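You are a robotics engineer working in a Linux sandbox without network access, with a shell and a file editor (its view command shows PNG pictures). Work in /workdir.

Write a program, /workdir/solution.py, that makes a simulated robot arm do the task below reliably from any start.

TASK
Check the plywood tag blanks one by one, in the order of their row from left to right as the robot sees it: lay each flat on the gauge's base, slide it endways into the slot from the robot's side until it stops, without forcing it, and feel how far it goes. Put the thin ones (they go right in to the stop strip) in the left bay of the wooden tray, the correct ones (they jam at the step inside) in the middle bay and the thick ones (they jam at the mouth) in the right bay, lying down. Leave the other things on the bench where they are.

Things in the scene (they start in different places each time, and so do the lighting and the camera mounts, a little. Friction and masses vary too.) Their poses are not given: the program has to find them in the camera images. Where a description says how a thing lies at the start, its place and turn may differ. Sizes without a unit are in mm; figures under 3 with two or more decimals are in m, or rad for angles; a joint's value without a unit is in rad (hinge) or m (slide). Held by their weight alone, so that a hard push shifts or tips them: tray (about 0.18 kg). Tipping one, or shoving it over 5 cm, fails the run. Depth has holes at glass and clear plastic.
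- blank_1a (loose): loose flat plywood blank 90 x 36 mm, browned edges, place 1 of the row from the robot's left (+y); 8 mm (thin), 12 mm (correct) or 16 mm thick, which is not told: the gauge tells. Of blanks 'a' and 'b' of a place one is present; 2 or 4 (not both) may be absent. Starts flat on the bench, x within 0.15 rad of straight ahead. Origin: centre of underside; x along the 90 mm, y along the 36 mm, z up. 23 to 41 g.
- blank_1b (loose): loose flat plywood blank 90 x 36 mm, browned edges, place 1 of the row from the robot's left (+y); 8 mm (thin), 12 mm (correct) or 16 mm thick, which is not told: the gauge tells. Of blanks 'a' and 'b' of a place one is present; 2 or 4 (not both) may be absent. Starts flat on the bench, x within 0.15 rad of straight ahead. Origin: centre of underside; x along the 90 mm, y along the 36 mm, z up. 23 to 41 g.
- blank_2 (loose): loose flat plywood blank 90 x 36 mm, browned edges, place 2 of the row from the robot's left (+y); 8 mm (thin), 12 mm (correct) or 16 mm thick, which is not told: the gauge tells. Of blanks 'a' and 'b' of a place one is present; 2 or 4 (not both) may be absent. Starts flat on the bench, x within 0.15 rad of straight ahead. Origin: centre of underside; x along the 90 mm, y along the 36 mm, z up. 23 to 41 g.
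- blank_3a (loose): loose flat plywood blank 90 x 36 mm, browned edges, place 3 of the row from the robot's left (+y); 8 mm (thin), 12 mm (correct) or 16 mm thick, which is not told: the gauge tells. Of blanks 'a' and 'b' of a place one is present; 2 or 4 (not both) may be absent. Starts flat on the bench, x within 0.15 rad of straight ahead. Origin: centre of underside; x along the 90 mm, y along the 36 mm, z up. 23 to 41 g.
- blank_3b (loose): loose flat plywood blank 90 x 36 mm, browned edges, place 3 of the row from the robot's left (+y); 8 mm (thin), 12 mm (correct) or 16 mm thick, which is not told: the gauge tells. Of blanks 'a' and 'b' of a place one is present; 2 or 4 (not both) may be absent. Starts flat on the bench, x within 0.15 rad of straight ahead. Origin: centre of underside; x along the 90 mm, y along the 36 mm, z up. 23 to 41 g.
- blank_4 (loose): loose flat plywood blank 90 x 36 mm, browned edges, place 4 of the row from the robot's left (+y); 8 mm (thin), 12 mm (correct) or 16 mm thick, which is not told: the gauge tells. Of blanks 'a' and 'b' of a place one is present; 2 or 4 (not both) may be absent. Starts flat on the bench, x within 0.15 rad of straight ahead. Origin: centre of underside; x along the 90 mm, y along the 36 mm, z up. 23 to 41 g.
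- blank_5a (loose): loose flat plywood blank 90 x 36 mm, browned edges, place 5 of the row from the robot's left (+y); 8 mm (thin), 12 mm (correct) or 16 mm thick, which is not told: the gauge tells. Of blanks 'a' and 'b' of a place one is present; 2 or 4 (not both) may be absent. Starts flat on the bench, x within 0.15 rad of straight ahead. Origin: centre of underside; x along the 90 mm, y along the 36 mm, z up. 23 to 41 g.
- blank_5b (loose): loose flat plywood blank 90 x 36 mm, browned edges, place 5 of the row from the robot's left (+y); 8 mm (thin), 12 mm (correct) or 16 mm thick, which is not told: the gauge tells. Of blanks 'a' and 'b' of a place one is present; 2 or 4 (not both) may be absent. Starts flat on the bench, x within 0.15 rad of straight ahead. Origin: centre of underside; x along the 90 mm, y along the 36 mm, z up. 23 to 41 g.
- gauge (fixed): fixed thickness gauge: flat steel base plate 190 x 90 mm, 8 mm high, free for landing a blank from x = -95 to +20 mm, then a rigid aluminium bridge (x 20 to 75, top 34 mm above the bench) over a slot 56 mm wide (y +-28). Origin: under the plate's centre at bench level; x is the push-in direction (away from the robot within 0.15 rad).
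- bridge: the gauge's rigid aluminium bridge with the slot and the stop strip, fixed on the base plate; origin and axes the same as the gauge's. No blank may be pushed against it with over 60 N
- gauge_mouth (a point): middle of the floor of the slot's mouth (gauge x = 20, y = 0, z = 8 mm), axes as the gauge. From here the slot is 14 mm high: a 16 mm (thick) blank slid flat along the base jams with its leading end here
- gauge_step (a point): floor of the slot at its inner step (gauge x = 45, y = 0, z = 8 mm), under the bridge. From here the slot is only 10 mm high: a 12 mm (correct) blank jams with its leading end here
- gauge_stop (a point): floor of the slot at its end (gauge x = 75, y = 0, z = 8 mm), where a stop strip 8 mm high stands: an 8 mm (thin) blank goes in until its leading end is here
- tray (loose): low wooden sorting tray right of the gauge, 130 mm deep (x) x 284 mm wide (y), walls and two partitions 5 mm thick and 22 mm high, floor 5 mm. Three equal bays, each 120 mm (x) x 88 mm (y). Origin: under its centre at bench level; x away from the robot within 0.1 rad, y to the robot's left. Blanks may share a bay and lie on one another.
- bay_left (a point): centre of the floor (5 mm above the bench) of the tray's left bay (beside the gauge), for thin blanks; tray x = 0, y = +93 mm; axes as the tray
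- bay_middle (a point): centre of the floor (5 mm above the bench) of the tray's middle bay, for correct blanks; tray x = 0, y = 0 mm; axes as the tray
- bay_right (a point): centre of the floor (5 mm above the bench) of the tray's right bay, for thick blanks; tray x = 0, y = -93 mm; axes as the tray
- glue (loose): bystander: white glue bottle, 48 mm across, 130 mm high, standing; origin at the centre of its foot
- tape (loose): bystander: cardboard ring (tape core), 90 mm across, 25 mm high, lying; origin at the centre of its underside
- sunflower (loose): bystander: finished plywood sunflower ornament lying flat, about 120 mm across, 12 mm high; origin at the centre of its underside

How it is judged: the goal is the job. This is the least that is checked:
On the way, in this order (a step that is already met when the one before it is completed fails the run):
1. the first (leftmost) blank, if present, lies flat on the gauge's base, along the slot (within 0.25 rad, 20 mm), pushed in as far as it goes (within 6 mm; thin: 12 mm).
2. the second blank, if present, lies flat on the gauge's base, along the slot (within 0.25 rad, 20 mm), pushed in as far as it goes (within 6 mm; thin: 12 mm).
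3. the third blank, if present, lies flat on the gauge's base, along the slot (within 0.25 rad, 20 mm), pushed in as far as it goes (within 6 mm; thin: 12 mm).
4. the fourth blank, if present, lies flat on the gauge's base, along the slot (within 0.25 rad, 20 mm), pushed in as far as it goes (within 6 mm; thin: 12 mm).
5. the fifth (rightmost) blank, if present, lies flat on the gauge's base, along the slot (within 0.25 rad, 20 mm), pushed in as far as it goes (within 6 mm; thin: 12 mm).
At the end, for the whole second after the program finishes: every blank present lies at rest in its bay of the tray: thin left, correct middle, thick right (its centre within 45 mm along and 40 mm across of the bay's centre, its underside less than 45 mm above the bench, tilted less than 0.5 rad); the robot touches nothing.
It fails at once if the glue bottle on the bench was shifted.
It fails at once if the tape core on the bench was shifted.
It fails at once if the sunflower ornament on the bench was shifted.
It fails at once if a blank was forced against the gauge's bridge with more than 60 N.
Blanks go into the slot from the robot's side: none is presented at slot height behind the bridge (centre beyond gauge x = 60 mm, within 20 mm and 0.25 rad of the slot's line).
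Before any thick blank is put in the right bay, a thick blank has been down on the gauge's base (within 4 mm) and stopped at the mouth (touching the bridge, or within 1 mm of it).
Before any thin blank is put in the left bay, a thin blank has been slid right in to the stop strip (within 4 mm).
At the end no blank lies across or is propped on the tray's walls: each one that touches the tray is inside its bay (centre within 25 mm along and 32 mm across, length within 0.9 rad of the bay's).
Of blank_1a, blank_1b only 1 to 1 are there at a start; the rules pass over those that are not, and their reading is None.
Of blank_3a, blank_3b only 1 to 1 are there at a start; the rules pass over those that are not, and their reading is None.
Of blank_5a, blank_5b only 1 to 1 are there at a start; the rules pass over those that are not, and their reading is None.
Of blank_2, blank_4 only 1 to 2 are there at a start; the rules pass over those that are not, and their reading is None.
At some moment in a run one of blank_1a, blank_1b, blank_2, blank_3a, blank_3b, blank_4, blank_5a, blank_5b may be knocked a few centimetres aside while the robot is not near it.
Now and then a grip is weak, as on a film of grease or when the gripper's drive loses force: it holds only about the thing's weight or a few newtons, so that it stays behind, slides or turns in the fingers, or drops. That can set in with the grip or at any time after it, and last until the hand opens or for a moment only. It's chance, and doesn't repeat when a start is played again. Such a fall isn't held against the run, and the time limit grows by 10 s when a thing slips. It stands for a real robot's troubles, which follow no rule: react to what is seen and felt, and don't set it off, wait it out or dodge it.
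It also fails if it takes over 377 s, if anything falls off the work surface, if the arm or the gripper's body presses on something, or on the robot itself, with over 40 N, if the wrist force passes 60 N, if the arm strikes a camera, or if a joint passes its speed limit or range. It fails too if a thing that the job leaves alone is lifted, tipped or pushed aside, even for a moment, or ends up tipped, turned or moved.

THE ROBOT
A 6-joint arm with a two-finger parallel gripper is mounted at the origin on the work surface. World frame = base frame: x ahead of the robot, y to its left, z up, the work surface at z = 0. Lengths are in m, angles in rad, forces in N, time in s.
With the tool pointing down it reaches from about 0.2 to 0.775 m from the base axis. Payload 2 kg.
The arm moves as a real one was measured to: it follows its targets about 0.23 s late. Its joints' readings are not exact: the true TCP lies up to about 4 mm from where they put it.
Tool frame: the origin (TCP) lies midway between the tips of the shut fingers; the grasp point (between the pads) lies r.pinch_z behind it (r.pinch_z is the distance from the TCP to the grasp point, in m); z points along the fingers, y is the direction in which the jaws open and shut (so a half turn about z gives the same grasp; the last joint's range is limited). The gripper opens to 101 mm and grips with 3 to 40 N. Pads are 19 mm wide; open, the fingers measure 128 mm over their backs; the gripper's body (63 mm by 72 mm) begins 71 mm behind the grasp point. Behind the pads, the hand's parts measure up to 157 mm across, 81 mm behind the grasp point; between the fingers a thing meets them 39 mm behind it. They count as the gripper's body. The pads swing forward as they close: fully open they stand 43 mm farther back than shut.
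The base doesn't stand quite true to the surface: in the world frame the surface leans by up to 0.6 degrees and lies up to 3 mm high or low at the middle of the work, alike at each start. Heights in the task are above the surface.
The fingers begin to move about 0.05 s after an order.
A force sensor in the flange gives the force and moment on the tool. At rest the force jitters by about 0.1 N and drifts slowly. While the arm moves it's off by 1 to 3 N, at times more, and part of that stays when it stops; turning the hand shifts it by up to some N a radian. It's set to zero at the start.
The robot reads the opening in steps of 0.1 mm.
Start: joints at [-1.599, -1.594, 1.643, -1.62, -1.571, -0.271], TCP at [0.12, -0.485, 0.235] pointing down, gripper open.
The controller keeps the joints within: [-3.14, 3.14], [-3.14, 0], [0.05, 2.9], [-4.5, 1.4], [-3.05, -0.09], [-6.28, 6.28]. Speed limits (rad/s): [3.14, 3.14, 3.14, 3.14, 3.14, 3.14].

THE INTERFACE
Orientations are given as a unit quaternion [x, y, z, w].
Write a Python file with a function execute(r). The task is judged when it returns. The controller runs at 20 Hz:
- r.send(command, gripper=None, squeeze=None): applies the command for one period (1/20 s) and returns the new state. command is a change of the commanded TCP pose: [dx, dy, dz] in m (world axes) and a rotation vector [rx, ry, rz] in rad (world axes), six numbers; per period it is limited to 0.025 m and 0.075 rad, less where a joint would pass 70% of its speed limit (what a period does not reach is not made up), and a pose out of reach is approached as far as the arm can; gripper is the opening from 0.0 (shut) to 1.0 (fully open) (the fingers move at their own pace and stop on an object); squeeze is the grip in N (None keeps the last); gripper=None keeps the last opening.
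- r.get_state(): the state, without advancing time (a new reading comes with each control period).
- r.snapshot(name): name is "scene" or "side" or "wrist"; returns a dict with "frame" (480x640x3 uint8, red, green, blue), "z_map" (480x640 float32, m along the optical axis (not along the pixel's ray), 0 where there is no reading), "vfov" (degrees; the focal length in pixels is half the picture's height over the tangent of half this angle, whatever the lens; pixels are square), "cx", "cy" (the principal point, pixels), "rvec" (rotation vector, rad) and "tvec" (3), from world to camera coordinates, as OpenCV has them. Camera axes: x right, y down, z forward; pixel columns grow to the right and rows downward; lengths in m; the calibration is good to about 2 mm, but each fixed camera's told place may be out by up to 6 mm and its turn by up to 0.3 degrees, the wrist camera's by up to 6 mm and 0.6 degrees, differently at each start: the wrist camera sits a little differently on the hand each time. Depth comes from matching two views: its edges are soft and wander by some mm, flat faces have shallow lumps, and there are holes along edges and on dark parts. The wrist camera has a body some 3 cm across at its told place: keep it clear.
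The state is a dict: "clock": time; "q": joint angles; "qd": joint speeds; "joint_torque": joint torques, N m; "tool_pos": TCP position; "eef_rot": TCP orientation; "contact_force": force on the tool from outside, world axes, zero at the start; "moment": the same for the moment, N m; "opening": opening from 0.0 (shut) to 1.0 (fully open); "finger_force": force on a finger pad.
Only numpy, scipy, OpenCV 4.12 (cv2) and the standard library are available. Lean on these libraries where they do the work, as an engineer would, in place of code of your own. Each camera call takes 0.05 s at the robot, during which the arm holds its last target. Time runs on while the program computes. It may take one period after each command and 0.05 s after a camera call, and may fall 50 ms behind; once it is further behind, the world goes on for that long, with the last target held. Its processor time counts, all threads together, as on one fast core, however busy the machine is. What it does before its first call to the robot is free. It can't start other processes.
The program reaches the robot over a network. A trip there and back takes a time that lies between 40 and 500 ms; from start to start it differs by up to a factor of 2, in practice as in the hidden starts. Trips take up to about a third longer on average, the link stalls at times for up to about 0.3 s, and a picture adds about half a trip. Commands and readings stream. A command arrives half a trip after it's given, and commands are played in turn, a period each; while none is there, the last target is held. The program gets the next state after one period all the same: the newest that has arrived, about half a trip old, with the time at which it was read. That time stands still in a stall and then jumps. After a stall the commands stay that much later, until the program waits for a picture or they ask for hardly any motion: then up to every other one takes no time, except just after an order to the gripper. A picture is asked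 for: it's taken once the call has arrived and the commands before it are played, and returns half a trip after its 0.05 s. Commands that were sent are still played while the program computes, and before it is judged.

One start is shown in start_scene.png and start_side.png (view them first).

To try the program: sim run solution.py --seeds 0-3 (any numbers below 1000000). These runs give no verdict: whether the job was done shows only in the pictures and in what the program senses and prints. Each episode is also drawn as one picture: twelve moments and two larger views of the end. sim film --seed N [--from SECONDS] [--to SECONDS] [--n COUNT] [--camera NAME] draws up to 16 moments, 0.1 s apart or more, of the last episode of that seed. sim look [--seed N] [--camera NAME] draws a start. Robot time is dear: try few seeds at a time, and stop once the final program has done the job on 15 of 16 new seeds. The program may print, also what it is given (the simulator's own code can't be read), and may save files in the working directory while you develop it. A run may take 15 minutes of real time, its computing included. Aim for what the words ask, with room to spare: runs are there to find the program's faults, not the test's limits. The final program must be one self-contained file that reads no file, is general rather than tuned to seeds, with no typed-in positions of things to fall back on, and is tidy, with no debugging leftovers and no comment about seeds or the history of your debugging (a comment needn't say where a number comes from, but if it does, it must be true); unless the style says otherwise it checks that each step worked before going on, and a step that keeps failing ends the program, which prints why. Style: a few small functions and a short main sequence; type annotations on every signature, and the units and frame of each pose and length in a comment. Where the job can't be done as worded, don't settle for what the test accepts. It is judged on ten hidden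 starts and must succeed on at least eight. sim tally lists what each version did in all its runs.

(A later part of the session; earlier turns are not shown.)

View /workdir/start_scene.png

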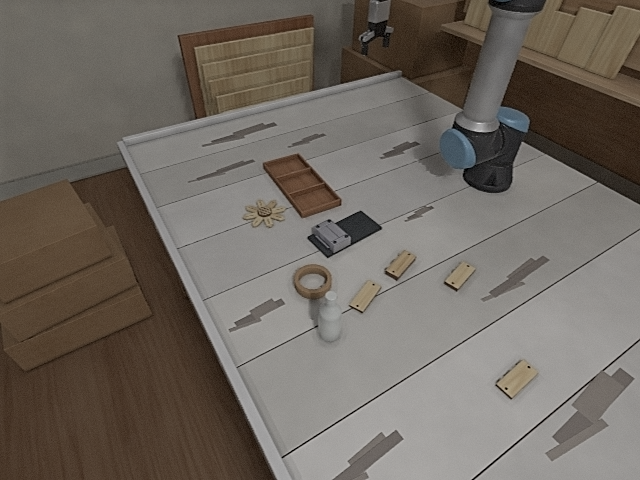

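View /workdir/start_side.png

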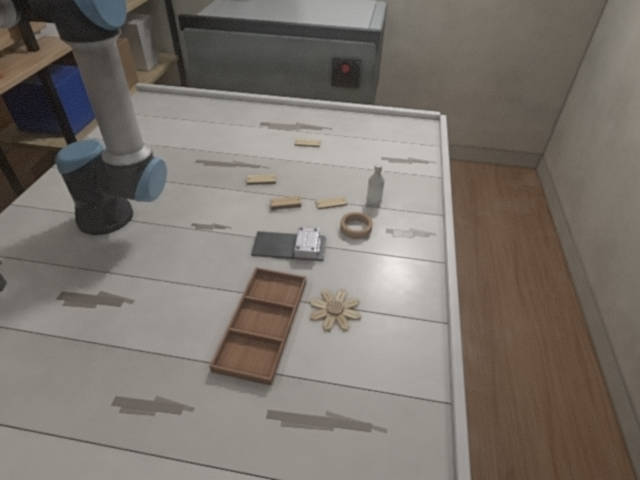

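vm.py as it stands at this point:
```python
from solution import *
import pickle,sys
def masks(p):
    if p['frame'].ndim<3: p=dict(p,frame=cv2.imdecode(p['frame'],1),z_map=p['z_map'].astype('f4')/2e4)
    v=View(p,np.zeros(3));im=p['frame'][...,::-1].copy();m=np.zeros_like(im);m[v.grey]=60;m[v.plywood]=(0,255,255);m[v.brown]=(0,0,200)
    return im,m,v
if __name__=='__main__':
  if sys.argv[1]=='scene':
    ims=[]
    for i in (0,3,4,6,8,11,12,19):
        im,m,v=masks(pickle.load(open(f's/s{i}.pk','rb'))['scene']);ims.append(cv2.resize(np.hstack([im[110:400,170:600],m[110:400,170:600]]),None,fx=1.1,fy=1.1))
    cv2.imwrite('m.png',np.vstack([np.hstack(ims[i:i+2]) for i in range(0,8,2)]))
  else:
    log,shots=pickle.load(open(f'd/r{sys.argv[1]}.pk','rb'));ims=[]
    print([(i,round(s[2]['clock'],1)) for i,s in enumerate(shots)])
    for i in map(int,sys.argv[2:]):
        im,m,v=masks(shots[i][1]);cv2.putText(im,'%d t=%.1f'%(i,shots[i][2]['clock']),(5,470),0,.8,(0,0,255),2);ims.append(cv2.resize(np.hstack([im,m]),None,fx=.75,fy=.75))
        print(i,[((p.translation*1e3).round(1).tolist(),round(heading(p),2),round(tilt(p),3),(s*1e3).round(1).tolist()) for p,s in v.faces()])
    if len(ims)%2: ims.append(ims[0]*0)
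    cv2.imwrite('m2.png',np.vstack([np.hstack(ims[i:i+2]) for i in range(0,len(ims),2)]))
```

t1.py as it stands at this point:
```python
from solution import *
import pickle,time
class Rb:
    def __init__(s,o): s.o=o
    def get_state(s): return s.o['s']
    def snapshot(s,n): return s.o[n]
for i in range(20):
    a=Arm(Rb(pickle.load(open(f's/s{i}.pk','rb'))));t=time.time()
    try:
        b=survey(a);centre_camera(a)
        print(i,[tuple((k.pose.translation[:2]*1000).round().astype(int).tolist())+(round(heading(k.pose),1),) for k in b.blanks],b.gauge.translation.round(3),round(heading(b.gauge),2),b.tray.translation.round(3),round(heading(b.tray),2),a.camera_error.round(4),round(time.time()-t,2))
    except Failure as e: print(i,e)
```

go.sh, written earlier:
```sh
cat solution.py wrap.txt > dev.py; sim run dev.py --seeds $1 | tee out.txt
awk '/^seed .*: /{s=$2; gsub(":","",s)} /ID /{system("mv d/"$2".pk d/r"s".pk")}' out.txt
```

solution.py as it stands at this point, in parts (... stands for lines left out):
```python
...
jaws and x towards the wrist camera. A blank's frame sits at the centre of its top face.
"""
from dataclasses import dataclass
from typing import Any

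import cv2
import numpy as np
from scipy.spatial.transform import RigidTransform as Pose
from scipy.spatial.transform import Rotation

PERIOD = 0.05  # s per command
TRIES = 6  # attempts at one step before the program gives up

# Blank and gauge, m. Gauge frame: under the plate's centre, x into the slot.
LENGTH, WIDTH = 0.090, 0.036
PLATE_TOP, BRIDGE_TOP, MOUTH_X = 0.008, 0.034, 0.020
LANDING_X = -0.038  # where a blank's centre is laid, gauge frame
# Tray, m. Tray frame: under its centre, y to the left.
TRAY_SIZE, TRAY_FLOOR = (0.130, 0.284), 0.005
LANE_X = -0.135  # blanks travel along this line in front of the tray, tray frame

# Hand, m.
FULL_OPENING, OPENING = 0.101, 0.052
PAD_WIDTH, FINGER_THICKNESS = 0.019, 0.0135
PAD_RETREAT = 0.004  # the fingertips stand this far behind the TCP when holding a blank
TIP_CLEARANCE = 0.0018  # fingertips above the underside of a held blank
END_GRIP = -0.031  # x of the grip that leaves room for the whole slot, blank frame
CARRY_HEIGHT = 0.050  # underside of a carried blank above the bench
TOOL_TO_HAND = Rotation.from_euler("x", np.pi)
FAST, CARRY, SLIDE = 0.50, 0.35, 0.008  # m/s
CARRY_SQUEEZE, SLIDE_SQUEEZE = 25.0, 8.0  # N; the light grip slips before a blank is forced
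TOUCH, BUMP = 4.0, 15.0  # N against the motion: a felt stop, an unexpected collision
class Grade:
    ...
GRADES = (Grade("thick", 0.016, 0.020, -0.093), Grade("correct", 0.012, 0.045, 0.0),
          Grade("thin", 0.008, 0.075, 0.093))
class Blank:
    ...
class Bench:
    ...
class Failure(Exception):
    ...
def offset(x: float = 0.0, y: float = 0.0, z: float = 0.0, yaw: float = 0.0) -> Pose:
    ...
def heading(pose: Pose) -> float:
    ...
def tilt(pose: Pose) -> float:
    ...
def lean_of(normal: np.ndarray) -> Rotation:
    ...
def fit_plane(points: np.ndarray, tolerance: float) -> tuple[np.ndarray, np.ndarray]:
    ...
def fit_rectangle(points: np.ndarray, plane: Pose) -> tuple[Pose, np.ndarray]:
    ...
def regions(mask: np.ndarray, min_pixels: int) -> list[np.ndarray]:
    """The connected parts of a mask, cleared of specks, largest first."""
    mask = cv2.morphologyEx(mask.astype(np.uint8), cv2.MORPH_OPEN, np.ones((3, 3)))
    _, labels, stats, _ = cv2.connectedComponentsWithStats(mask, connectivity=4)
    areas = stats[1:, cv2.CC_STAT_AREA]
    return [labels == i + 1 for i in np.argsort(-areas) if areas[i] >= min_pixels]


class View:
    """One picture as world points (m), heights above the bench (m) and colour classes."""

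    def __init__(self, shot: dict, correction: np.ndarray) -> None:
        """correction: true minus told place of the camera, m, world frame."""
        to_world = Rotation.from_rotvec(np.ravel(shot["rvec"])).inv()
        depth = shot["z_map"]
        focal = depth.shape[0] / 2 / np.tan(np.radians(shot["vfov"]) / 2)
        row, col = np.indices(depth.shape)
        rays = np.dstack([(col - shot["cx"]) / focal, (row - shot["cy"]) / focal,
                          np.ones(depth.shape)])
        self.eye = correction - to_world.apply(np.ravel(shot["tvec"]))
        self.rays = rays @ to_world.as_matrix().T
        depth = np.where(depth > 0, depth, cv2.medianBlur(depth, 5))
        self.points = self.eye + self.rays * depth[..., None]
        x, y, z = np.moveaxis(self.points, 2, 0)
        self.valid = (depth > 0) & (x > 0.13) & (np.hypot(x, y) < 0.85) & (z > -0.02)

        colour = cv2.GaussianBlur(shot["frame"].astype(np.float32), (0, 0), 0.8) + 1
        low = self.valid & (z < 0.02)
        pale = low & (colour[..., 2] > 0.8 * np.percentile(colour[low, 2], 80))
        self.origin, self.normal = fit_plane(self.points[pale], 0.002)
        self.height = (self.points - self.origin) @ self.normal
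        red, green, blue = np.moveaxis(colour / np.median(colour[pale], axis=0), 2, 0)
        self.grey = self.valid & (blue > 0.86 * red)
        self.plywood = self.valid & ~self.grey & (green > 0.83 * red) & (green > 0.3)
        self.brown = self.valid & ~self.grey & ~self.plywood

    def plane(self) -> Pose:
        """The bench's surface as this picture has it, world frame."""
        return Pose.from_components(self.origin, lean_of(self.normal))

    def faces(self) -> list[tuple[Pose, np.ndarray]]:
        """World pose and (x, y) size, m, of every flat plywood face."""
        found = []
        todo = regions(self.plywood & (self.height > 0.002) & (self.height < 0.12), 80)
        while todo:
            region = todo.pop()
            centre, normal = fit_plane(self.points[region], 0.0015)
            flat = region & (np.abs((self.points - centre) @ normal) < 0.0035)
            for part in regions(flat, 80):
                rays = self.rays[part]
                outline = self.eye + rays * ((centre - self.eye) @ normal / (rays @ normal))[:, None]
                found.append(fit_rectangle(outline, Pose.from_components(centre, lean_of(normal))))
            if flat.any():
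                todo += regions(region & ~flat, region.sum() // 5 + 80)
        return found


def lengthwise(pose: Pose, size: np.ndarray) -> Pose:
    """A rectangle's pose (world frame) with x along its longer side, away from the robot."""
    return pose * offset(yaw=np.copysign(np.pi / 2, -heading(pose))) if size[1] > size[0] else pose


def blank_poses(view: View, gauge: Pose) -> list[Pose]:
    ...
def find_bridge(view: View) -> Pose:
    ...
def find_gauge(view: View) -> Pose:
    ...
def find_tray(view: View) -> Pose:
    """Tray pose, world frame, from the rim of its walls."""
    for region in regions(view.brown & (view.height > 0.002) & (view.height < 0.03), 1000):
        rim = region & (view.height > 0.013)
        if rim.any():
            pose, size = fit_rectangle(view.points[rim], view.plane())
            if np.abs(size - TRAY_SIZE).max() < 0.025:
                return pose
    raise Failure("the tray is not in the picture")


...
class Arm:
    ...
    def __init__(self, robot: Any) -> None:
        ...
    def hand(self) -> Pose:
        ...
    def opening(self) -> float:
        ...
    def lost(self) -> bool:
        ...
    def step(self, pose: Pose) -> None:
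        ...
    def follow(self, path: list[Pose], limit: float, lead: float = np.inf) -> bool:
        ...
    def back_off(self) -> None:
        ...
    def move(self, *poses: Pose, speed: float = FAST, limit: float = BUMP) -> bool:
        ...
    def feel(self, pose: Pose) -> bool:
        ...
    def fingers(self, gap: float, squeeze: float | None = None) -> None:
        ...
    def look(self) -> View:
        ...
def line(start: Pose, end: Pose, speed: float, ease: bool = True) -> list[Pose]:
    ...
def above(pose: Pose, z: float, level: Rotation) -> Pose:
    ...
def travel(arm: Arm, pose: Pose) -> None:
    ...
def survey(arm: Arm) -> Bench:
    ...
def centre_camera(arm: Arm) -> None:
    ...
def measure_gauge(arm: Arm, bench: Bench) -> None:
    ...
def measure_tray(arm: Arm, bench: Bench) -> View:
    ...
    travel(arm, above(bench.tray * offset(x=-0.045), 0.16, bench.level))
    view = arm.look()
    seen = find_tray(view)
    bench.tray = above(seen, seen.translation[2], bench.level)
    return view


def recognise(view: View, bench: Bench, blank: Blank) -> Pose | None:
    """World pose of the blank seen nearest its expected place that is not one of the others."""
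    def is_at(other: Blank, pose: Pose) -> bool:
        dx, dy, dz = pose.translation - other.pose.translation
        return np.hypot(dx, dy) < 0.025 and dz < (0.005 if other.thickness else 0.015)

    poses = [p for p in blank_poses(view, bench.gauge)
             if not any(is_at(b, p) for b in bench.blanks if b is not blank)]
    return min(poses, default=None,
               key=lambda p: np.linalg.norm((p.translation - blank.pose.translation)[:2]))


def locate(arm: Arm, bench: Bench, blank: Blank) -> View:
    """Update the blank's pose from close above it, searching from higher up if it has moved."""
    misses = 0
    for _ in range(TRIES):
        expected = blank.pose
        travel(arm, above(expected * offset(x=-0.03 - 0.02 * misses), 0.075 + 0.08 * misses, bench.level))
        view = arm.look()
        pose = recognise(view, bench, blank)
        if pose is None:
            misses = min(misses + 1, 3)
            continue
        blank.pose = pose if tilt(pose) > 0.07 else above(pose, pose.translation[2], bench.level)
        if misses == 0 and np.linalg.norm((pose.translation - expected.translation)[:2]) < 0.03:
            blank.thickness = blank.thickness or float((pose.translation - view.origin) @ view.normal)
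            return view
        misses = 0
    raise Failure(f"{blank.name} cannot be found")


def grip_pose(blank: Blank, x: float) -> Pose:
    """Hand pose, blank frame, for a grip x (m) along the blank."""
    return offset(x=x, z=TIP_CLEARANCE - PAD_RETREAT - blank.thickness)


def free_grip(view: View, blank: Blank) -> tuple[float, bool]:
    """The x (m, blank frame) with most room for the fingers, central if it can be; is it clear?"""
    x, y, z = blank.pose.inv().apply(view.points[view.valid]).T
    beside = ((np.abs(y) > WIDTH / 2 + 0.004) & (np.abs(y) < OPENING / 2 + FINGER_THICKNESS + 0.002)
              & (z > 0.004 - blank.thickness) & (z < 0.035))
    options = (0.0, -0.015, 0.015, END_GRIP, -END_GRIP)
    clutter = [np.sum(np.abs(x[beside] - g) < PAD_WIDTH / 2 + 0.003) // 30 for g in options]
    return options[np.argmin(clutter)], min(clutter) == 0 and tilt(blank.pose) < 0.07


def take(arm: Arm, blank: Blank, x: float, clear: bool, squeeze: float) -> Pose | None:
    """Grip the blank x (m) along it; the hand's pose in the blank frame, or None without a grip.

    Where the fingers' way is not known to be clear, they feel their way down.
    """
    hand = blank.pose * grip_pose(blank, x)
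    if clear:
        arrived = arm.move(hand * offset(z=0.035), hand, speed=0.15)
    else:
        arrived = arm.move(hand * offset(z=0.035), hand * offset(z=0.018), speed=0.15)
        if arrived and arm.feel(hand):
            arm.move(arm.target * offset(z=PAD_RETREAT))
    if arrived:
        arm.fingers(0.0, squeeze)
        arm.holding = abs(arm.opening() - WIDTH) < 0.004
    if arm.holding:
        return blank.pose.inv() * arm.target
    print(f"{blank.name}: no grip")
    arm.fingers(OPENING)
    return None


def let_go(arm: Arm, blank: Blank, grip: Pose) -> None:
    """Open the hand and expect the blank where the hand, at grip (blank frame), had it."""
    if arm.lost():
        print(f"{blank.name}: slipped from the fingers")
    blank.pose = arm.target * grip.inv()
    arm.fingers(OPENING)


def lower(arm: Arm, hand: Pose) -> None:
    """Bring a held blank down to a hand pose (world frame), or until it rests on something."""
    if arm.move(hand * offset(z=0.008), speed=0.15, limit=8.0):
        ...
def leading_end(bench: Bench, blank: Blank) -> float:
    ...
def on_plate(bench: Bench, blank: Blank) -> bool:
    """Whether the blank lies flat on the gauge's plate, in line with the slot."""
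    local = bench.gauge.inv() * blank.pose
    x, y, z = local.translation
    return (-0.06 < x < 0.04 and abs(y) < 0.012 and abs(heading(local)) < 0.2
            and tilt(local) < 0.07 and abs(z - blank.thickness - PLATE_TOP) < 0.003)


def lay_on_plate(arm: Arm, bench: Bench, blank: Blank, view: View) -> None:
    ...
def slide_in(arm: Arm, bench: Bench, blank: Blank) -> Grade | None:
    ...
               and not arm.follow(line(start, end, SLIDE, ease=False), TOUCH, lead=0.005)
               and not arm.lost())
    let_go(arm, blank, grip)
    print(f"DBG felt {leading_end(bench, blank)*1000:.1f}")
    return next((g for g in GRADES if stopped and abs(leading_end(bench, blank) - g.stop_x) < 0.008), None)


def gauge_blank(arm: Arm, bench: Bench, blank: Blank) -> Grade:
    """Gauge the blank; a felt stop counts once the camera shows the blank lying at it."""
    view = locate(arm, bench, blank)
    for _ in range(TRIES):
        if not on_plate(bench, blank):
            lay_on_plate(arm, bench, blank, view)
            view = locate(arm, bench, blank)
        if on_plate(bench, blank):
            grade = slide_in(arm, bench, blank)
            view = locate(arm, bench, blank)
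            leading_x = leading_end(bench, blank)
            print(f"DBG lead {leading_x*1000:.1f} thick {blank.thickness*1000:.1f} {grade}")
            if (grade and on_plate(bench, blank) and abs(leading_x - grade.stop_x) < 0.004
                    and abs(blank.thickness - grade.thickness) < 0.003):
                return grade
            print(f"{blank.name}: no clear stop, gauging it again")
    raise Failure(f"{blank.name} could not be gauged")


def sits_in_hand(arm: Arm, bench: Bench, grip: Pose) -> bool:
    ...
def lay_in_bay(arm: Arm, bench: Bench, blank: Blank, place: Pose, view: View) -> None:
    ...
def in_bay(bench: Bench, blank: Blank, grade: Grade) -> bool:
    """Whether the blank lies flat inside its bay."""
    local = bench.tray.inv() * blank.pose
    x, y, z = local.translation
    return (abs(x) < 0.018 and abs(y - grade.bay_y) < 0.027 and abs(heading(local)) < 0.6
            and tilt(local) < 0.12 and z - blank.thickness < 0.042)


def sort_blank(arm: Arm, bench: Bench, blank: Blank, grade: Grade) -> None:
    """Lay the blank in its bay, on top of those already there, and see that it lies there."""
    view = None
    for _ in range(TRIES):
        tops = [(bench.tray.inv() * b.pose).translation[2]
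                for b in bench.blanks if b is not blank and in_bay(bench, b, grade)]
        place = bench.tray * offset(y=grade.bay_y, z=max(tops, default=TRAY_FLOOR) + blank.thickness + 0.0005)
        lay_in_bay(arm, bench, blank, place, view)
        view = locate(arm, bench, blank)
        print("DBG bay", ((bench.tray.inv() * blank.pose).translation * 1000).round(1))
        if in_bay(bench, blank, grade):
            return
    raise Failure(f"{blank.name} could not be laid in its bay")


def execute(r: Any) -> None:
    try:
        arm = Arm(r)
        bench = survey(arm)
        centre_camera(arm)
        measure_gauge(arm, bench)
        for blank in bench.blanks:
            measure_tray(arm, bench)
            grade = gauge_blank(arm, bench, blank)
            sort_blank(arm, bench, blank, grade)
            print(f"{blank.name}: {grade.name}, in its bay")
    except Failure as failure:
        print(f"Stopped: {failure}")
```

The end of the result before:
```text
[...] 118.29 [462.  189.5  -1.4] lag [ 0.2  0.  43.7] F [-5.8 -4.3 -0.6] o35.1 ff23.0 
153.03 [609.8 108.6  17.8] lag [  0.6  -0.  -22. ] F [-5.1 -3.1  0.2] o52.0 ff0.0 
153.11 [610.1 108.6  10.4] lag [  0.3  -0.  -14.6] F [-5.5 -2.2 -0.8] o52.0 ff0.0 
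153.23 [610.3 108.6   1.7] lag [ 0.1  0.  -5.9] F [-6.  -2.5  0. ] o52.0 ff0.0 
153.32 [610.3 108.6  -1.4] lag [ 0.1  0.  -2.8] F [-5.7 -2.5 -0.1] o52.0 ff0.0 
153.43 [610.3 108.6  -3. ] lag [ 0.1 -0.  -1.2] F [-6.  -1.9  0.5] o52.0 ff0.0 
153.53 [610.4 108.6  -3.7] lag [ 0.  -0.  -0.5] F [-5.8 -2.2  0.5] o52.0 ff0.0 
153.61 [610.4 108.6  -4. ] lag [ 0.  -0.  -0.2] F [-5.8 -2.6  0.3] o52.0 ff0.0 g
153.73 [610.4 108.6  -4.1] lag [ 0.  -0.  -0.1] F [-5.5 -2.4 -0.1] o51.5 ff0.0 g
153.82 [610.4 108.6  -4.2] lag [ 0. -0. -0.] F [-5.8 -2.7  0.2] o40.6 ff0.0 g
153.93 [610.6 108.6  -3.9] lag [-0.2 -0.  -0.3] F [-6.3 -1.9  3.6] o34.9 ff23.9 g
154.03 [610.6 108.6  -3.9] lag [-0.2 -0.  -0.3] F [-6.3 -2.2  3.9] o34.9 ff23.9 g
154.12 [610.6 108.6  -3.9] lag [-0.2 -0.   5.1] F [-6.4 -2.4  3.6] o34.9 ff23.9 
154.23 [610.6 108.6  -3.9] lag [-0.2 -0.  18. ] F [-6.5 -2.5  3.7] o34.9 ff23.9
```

```bash
cd /workdir; sed -i '/DBG/d' solution.py; sed -i 's/= 25.0, 8.0  # N.*/= 10.0, 7.0  # N; light, so that a blank slips before it is forced/' solution.py
cat >> wrap.txt <<'E'
_locate=locate
def locate(arm,bench,blank):
    p0=blank.pose; v=_locate(arm,bench,blank); d=(blank.pose.translation-p0.translation)*1e3
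    if np.linalg.norm(d[:2])>(14 if not hasattr(blank,'seen') else 3) or tilt(blank.pose)>.07: print('  moved',blank.name,d.round(0),'dyaw %.2f tilt %.2f'%(heading(blank.pose)-heading(p0),tilt(blank.pose)),'G',((bench.gauge.inv()*blank.pose).translation*1e3).round(0),'T',((bench.tray.inv()*blank.pose).translation*1e3).round(0))
    blank.seen=1
    return v
_fg=free_grip
def free_grip(view,blank):
    o=_fg(view,blank)
    if o!=(0.0,True): print('  grip',o)
    return o
_sl=slide_in
def slide_in(arm,bench,blank):
    n=len(arm.robot.log); g=_sl(arm,bench,blank); F=np.array([l[3]['contact_force'] for l in arm.robot.log[n:]])
    print('  felt %.1f t %.1f peak %.0f'%(leading_end(bench,blank)*1e3,blank.thickness*1e3,(F[0,0]-F[:,0]).max())); return g
E
time bash go.sh 3-8 | grep -v -e ' ID ' -e drawn
```

```text
seed 3: ran (63.4 s, 0.88 s of it while the program computed)
  peaks (forces smoothed over 0.04 s; joint_speed as a share of its limit): {'wrist_N': 19.35, 'joint_speed': 0.37}
  printed:
    37.7   felt 45.5 t 12.1 peak 18
    51.3 blank 1 from the left: correct, in its bay
    62.0 Stopped: blank 2 from the left cannot be found
seed 4: ran (212.61 s, 2.22 s of it while the program computed)
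  peaks (forces smoothed over 0.04 s; joint_speed as a share of its limit): {'wrist_N': 20.99, 'joint_speed': 0.39}
  printed:
    37.5   felt 45.5 t 12.0 peak 21
    51.9 blank 1 from the left: correct, in its bay
    73.2   felt 20.6 t 16.0 peak 19
    87.7 blank 2 from the left: thick, in its bay
    111.7   felt 45.7 t 12.0 peak 20
    126.0 blank 3 from the left: correct, in its bay
    153.9   felt 75.3 t 7.9 peak 19
    168.2 blank 4 from the left: thin, in its bay
    191.2   felt 45.4 t 11.9 peak 19
    197.4 blank 5 from the left: slipped from the fingers
    211.1 blank 5 from the left: correct, in its bay
seed 5: ran (187.75 s, 1.84 s of it while the program computed)
  peaks (forces smoothed over 0.04 s; joint_speed as a share of its limit): {'wrist_N': 18.8, 'joint_speed': 0.4}
  printed:
    42.0   felt 74.8 t 8.0 peak 18
    56.3 blank 1 from the left: thin, in its bay
    77.5   felt 19.8 t 16.0 peak 18
    92.0 blank 2 from the left: thick, in its bay
    119.1   felt 80.0 t 8.0 peak 1
    120.6   moved blank 3 from the left [-6. -1. -0.] dyaw -0.03 tilt 0.01 G [29. -1. 16.] T [127. 269.  18.]
    120.6 blank 3 from the left: no clear stop, gauging it again
    134.3   felt 74.3 t 8.0 peak 12
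    148.6 blank 3 from the left: thin, in its bay
    155.0   moved blank 4 from the left [ 15. -36.  -1.] dyaw -0.05 tilt 0.01 G [-113.  130.   13.] T [-18. 397.  14.]
    171.7   felt 45.1 t 12.0 peak 17
    186.3 blank 4 from the left: correct, in its bay
seed 6: ran (177.76 s, 2.23 s of it while the program computed)
  peaks (forces smoothed over 0.04 s; joint_speed as a share of its limit): {'wrist_N': 19.92, 'joint_speed': 0.34}
  printed:
    25.8   moved blank 1 from the left [11. 70. -1.] dyaw -0.04 tilt 0.01 G [-233.  407.    7.] T [-212.  648.    7.]
    48.2   felt 75.3 t 7.9 peak 19
    62.8 blank 1 from the left: thin, in its bay
    86.0   felt 45.5 t 12.0 peak 19
    100.7 blank 2 from the left: correct, in its bay
    127.5   felt 74.8 t 8.0 peak 20
    142.1 blank 3 from the left: thin, in its bay
    161.6   felt 20.3 t 16.0 peak 19
    176.3 blank 4 from the left: thick, in its bay
seed 7: ran (182.08 s, 2.82 s of it while the program computed)
  peaks (forces smoothed over 0.04 s; joint_speed as a share of its limit): {'wrist_N': 18.91, 'joint_speed': 0.44}
  printed:
    43.1   felt 75.6 t 8.0 peak 15
    57.7 blank 1 from the left: thin, in its bay
    64.4   moved blank 2 from the left [-45. -29.   0.] dyaw 0.03 tilt 0.01 G [-226.  140.   12.] T [-94. 414.  12.]
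    81.3   felt 45.9 t 12.0 peak 17
    95.7 blank 2 from the left: correct, in its bay
    121.1   felt 75.6 t 8.0 peak 17
    135.3 blank 3 from the left: thin, in its bay
    158.0   felt 21.0 t 16.0 peak 18
    166.4 blank 4 from the left: shifted in the fingers, putting it down to grip it again
    180.6 blank 4 from the left: thick, in its bay
seed 8: ran (123.66 s, 1.77 s of it while the program computed)
  peaks (forces smoothed over 0.04 s; joint_speed as a share of its limit): {'wrist_N': 19.36, 'joint_speed': 0.33}
  printed:
    26.1 blank 1 from the left: slipped from the fingers
    48.4   felt 53.0 t 11.9 peak 14
    50.0   moved blank 1 from the left [-9. -1. -1.] dyaw -0.00 tilt 0.01 G [-1. -0. 20.] T [ 18. 265.  21.]
    50.0 blank 1 from the left: no clear stop, gauging it again
    59.5   felt 45.4 t 11.9 peak 20
    74.2 blank 1 from the left: correct, in its bay
    95.1   felt 20.4 t 16.0 peak 15
    109.7 blank 2 from the left: thick, in its bay
    122.2 Stopped: blank 3 from the left cannot be found
6 run

real	3m17.057s
user	0m0.055s
sys	0m0.013s
```

```bash
cd /workdir; python3 vm.py 3 9 10 11 12 | cut -c1-900; cp m2.png m.png; python3 - <<'E'
import pickle
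print(len(pickle.load(open('/workdir/d/r8.pk','rb'))[1]))
E
python3 vm.py 8 -6 -5 -4 -1 | cut -c1-900
```

View /workdir/m.png

View /workdir/m2.png

```text
[(0, 0.2), (1, 0.4), (2, 4.3), (3, 17.0), (4, 20.2), (5, 29.6), (6, 39.1), (7, 45.6), (8, 51.2), (9, 52.9), (10, 55.9), (11, 57.7), (12, 59.5), (13, 61.3), (14, 61.6), (15, 62.0)]
9 [([478.3, -89.2, 22.0], -0.08, 0.807, [35.7, 12.3]), ([459.0, -227.8, 18.7], -0.07, 0.013, [89.8, 35.5])]
10 [([526.3, 245.2, 7.7], 0.41, 0.009, [78.1, 37.4]), ([420.8, 284.9, 13.0], 0.19, 0.065, [160.1, 71.9])]
11 [([525.2, 244.4, 7.8], 0.41, 0.009, [74.4, 37.6]), ([420.3, 285.5, 13.0], 0.19, 0.06, [161.3, 72.3])]
12 [([523.5, 243.8, 7.7], 0.4, 0.007, [71.6, 37.9]), ([420.0, 285.2, 13.0], 0.17, 0.058, [158.7, 73.3])]
24
[(0, 0.2), (1, 0.6), (2, 5.1), (3, 18.7), (4, 22.6), (5, 28.8), (6, 38.9), (7, 50.0), (8, 61.1), (9, 68.0), (10, 74.1), (11, 76.0), (12, 79.8), (13, 89.5), (14, 96.6), (15, 103.4), (16, 109.5), (17, 111.9), (18, 115.3), (19, 117.4), (20, 119.3), (21, 121.2), (22, 121.6), (23, 122.2)]
-6 [([402.1, 14.5, 12.1], 0.31, 0.029, [52.7, 20.3]), ([514.6, 241.8, 7.1], -0.01, 0.014, [165.8, 72.0])]
-5 [([425.5, -5.0, 12.7], -0.13, 0.008, [90.3, 38.3]), ([514.9, 241.2, 7.2], -0.01, 0.017, [164.9, 72.3])]
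-4 [([425.8, -5.5, 12.7], -0.17, 0.017, [89.6, 38.1]), ([514.9, 240.8, 7.2], -0.01, 0.016, [166.4, 71.2])]
-1 [([425.2, -6.3, 12.6], -0.14, 0.018, [90.6, 38.6]), ([514.8, 240.1, 7.2], 0.0, 0.007, [164.6, 71.1])]
```

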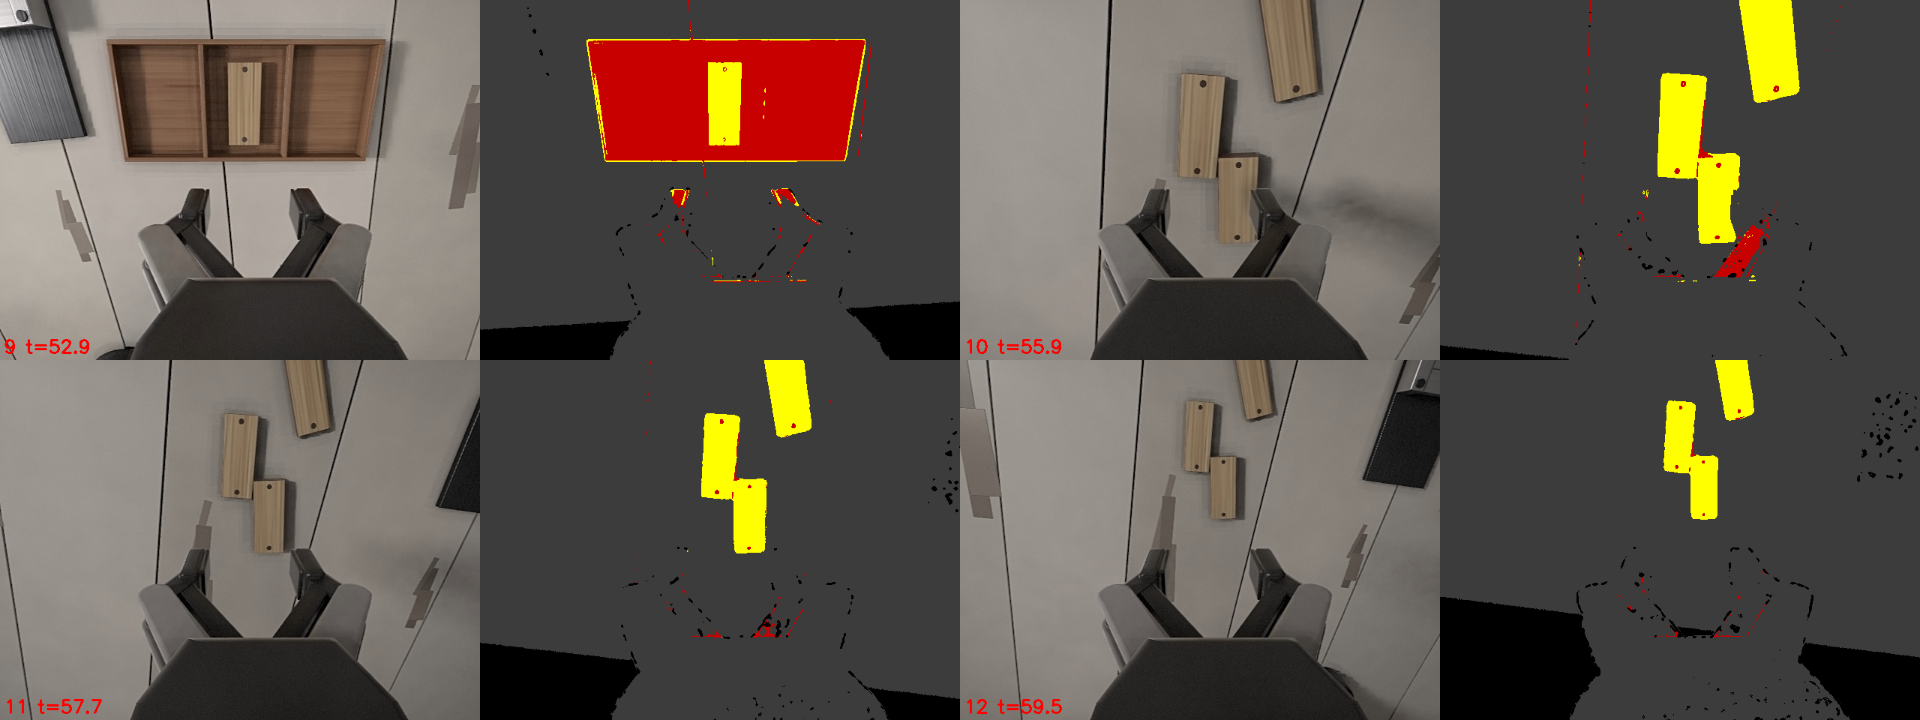

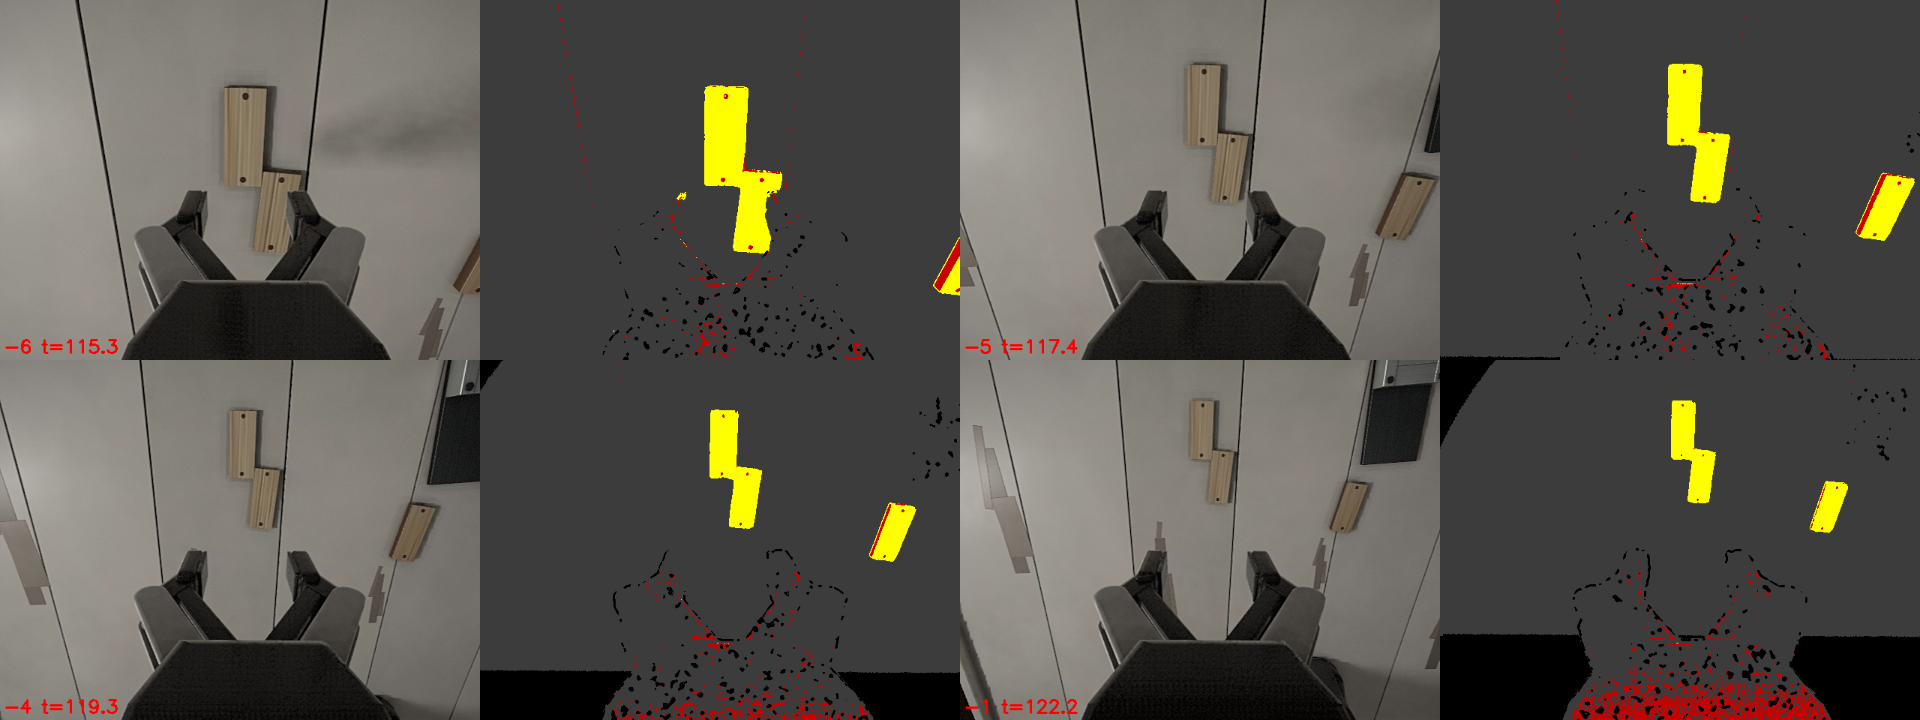

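```bash
cd /workdir; python3 - <<'E'
s=open('solution.py').read()
def rep(a,b,new):
    global s
    i=s.index(a);j=s.index(b,i);s=s[:i]+new+s[j:]
def sub(a,b):
    global s
    assert a in s,a
    s=s.replace(a,b)
sub("from scipy.spatial.transform import Rigid","from scipy.optimize import linear_sum_assignment\nfrom scipy.spatial.transform import Rigid")
sub("class View:",'''def one_blank(flat: np.ndarray) -> np.ndarray:
    """Which of the points (m, in a plane) of touching blanks belong to a single one.

    That is the blank-sized box that is filled inside and has the emptiest border.
    """
    cell, side = 0.001, 301  # m, cells
    length, width = round(LENGTH / cell), round(WIDTH / cell)
    flat = (flat - flat.mean(0)) / cell
    best_score, best = 0.58, np.zeros(len(flat), bool)
    for angle in np.radians(np.arange(0, 180, 1.5)):
        turn = np.array([[np.cos(angle), -np.sin(angle)], [np.sin(angle), np.cos(angle)]])
        col, row = np.clip(np.rint(flat @ turn).astype(int) + side // 2, 0, side - 1).T
        grid = np.zeros((side, side), np.float32)
        grid[row, col] = 1
        grid = cv2.morphologyEx(grid, cv2.MORPH_CLOSE, np.ones((3, 3)))
        inner, snug, outer = [cv2.boxFilter(grid, -1, (length + pad, width + pad), normalize=False)
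                              for pad in (-2, 2, 8)]
        filled = inner / ((length - 2) * (width - 2))
        border = (outer - snug) / ((length + 8) * (width + 8) - (length + 2) * (width + 2))
        _, score, _, (x, y) = cv2.minMaxLoc(1 - border - 4 * np.maximum(0.97 - filled, 0))
        if score > best_score:
            best_score = score
            best = (np.abs(col - x) <= length / 2 + 1) & (np.abs(row - y) <= width / 2 + 1)
    return best


class View:''')
rep("        self.grey = ","    def plane(",'''        self.grey = self.valid & (blue > 0.86 * red)
        self.wood = self.valid & ~self.grey
        self.plywood = self.wood & (green > 0.83 * red) & (green > 0.3)

''')
sub("view.brown","view.wood")
rep("    def faces(","def lengthwise",'''    def flat_part(self, region: np.ndarray) -> tuple[np.ndarray, np.ndarray, Pose]:
        """Largest flat part of a region: its mask, its world points (m) and its plane's pose."""
        centre, normal = fit_plane(self.points[region], 0.0015)
        parts = regions(region & (np.abs((self.points - centre) @ normal) < 0.0035), MIN_FACE)
        part = parts[0] if parts else region
        rays = self.rays[part]  # colour edges are sharp, depth edges are not
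        points = self.eye + rays * ((centre - self.eye) @ normal / (rays @ normal))[:, None]
        return part, points, Pose.from_components(centre, lean_of(normal))

    def faces(self) -> list[tuple[Pose, np.ndarray]]:
        """World pose and (x, y) size, m, of every plywood face that looks upwards."""
        found = []
        todo = regions(self.plywood & (self.height > 0.002) & (self.height < 0.12), MIN_FACE)
        while todo:
            region = todo.pop()
            part, points, plane = self.flat_part(region)
            if tilt(plane) < 0.9:
                pose, size = fit_rectangle(points, plane)
                if size.max() > LENGTH + 0.006 or size.min() > WIDTH + 0.005:
                    single = one_blank(plane.inv().apply(points)[:, :2])
                    if single.sum() >= MIN_FACE:
                        part[part] = single
                        part, points, plane = self.flat_part(part)
                        pose, size = fit_rectangle(points, plane)
                found.append((pose, size))
            todo += regions(region & (cv2.dilate(part.astype(np.uint8), np.ones((5, 5))) == 0), MIN_FACE)
        return found


''')
sub("part = parts[0] if parts else region","part = parts[0] if parts else region.copy()")
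sub("TRIES = 6 ","MIN_FACE = 300  # pixels: smaller patches of plywood are no blank\nTRIES = 6 ")
rep("def recognise","def locate",'''def recognise(view: View, bench: Bench, blank: Blank) -> Pose | None:
    """World pose of the blank in the view, matching all blanks to their expected places at once."""
    poses = blank_poses(view, bench.gauge)
    reach = 0.15  # m, farthest that a blank is taken to have moved
    distance = np.full((len(bench.blanks), len(poses)), reach)
    for i, known in enumerate(bench.blanks):
        for j, pose in enumerate(poses):
            dx, dy, dz = pose.translation - known.pose.translation
            covers_it = known is not blank and dz > (0.005 if known.thickness else 0.015)
            if not covers_it:
                distance[i, j] = min(np.hypot(dx, dy), reach)
    return next((poses[j] for i, j in zip(*linear_sum_assignment(distance ** 2))
                 if bench.blanks[i] is blank and distance[i, j] < reach), None)


''')
rep("def grip_pose","def take",'''def grip_pose(blank: Blank, x: float) -> Pose:
    """Hand pose, blank frame, for a grip x (m) along the blank."""
    return offset(x=x, z=TIP_CLEARANCE - PAD_RETREAT - blank.thickness)


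def clutter(view: View, blank: Blank, x: float, inner: float, outer: float) -> int:
    """How much is in the hand's way with its fingers at x, inner < |y| < outer (m, blank frame)."""
    px, py, pz = blank.pose.inv().apply(view.points[view.valid]).T
    px, py = np.abs(px - x), np.abs(py)
    low = (px < PAD_WIDTH / 2 + 0.003) & (py > inner) & (py < outer) & (pz > 0.004 - blank.thickness)
    tall = (px < 0.040) & (py < 0.062) & (pz > 0.032)  # would meet the links or the body
    return int(np.sum((low | tall) & (pz < 0.050))) // 40


def free_grip(view: View, blank: Blank) -> tuple[float, bool]:
    """The x (m, blank frame) with most room for the fingers, central if it can be; is it clear?"""
    options = (0.0, -0.015, 0.015, END_GRIP, -END_GRIP)
    amounts = [clutter(view, blank, x, WIDTH / 2 + 0.004, OPENING / 2 + FINGER_THICKNESS + 0.002)
               for x in options]
    return options[np.argmin(amounts)], min(amounts) == 0 and tilt(blank.pose) < FLAT


def make_room(arm: Arm, bench: Bench, blank: Blank, view: View) -> View:
    """Rake a blank that is hemmed in on the bench towards the robot with the shut fingers."""
    beyond = LENGTH / 2 + PAD_WIDTH / 2 + 0.007
    for _ in range(3):
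        on_bench = tilt(blank.pose) < FLAT and view.height_of(blank.pose) < blank.thickness + 0.003
        if (not on_bench or free_grip(view, blank)[1]
                or clutter(view, blank, beyond, 0.0, FINGER_THICKNESS + 0.002)):
            break
        print(f"{blank.name}: no room for the fingers, raking it clear")
        start = blank.pose * offset(x=beyond, z=0.003 - blank.thickness)
        arm.fingers(0.0, CARRY_SQUEEZE)
        if arm.move(start * offset(z=0.05), start, speed=0.15):
            arm.move(start * offset(x=-0.062), speed=0.05, limit=8.0)
        blank.pose = arm.target * start.inv() * blank.pose * offset(x=0.007)
        arm.move(arm.target * offset(z=0.05))
        arm.fingers(OPENING)
        view = locate(arm, bench, blank)
    return view


''')
sub('''    def flat_part(''','''    def height_of(self, pose: Pose) -> float:
        """Height of a pose (world frame) above the bench, m."""
        return float((pose.translation - self.origin) @ self.normal)

    def flat_part(''')
sub("float((pose.translation - view.origin) @ view.normal)","view.height_of(pose)")
sub("tilt(pose) > 0.07","tilt(pose) > FLAT");sub("tilt(local) < 0.07","tilt(local) < FLAT")
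sub("# Tray, m.","FLAT = 0.07  # rad, largest tilt of a blank that counts as lying flat\n# Tray, m.")
sub("lay_on_plate(arm, bench, blank, view)\n","lay_on_plate(arm, bench, blank, make_room(arm, bench, blank, view))\n")
sub('''    view = None
    for _ in range(TRIES):
        tops''','''    for _ in range(TRIES):
        tops''')
sub("def sort_blank(arm: Arm, bench: Bench, blank: Blank, grade: Grade)","def sort_blank(arm: Arm, bench: Bench, blank: Blank, grade: Grade, view: View)")
sub("lay_in_bay(arm, bench, blank, place, view)","lay_in_bay(arm, bench, blank, place, make_room(arm, bench, blank, view))")
sub("blank: Blank) -> Grade:","blank: Blank) -> tuple[Grade, View]:")
sub("                return grade\n","                return grade, view\n")
sub("grade = gauge_blank(","grade, view = gauge_blank(");sub("sort_blank(arm, bench, blank, grade)","sort_blank(arm, bench, blank, grade, view)")
open('solution.py','w').write(s)
E
python3 vm.py 3 10 11 12 13| tail -n +2; python3 vm.py 8 -6 -5 -4 -1 | tail -n +2; python3 t1.py | awk '{print NF}' | xargs
cat > t2.py <<'E'
from vm import *
import time
for sd in map(int,sys.argv[1:]):
    log,shots=pickle.load(open(f'd/r{sd}.pk','rb'));T=[];B=[];tt=[];odd=[];L=[]
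    for i,(n,p,s) in enumerate(shots[2:],2):
        im,m,v=masks(p);t=time.time();f=v.faces();tt.append(time.time()-t)
        c=cv2.GaussianBlur(im[...,::-1].astype('f4'),(0,0),.8)+1;c/=np.median(c[v.grey&(abs(v.height)<.002)],0)
        w=cv2.erode((v.wood&(v.height<.06)).astype('u1'),np.ones((7,7)))>0
        g=c[...,1]/c[...,0]
        for pose,size in f:
            if abs(size.min()-.036)<.006 and size.max()<.1:
                q=abs(pose.inv().apply(v.points.reshape(-1,3))).reshape(480,640,3);k=(q[...,0]<size[0]/2-.002)&(q[...,1]<size[1]/2-.002)&(q[...,2]<.002)
                if k.any(): B.append((np.percentile(g[k],5),np.percentile((c[...,2]/c[...,0])[k],95),np.percentile(c[...,1][k],5)))
            elif size.min()>.042: odd.append((i,(size*1e3).round().tolist()))
        try:
            tr=find_tray(v);q=abs(tr.inv().apply(v.points.reshape(-1,3))).reshape(480,640,3);k=w&(q[...,0]<.06)&(q[...,1]<.14)&(v.height<.008);T.append(np.percentile(g[k],95))
        except Failure: pass
    B=np.array(B);print(sd,'blank g min %.2f b/r max %.2f G min %.2f tray g max %.2f'%(B[:,0].min(),B[:,1].max(),B[:,2].min(),max(T)),'t max %.2f mean %.2f'%(max(tt),np.mean(tt)),odd)
E
python3 t2.py 3 4 5 6 7 8
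```

```text
8 29 32 28 31 28 29 31 33 31 32 28 31 31 31 28 8 31 28 31
Traceback (most recent call last):
  File "/workdir/vm.py", line 17, in <module>
    im,m,v=masks(shots[i][1]);cv2.putText(im,'%d t=%.1f'%(i,shots[i][2]['clock']),(5,470),0,.8,(0,0,255),2);ims.append(cv2.resize(np.hstack([im,m]),None,fx=.75,fy=.75))
           ~~~~~^^^^^^^^^^^^^
  File "/workdir/vm.py", line 5, in masks
    v=View(p,np.zeros(3));im=p['frame'][...,::-1].copy();m=np.zeros_like(im);m[v.grey]=60;m[v.plywood]=(0,255,255);m[v.brown]=(0,0,200)
                                                                                                                     ^^^^^^^
AttributeError: 'View' object has no attribute 'brown'
Traceback (most recent call last):
  File "/workdir/vm.py", line 17, in <module>
    im,m,v=masks(shots[i][1]);cv2.putText(im,'%d t=%.1f'%(i,shots[i][2]['clock']),(5,470),0,.8,(0,0,255),2);ims.append(cv2.resize(np.hstack([im,m]),None,fx=.75,fy=.75))
           ~~~~~^^^^^^^^^^^^^
  File "/workdir/vm.py", line 5, in masks
    v=View(p,np.zeros(3));im=p['frame'][...,::-1].copy();m=np.zeros_like(im);m[v.grey]=60;m[v.plywood]=(0,255,255);m[v.brown]=(0,0,200)
                                                                                                                     ^^^^^^^
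AttributeError: 'View' object has no attribute 'brown'
Traceback (most recent call last):
  File "/workdir/t2.py", line 6, in <module>
    im,m,v=masks(p);t=time.time();f=v.faces();tt.append(time.time()-t)
           ~~~~~^^^
  File "/workdir/vm.py", line 5, in masks
    v=View(p,np.zeros(3));im=p['frame'][...,::-1].copy();m=np.zeros_like(im);m[v.grey]=60;m[v.plywood]=(0,255,255);m[v.brown]=(0,0,200)
                                                                                                                     ^^^^^^^
AttributeError: 'View' object has no attribute 'brown'
```

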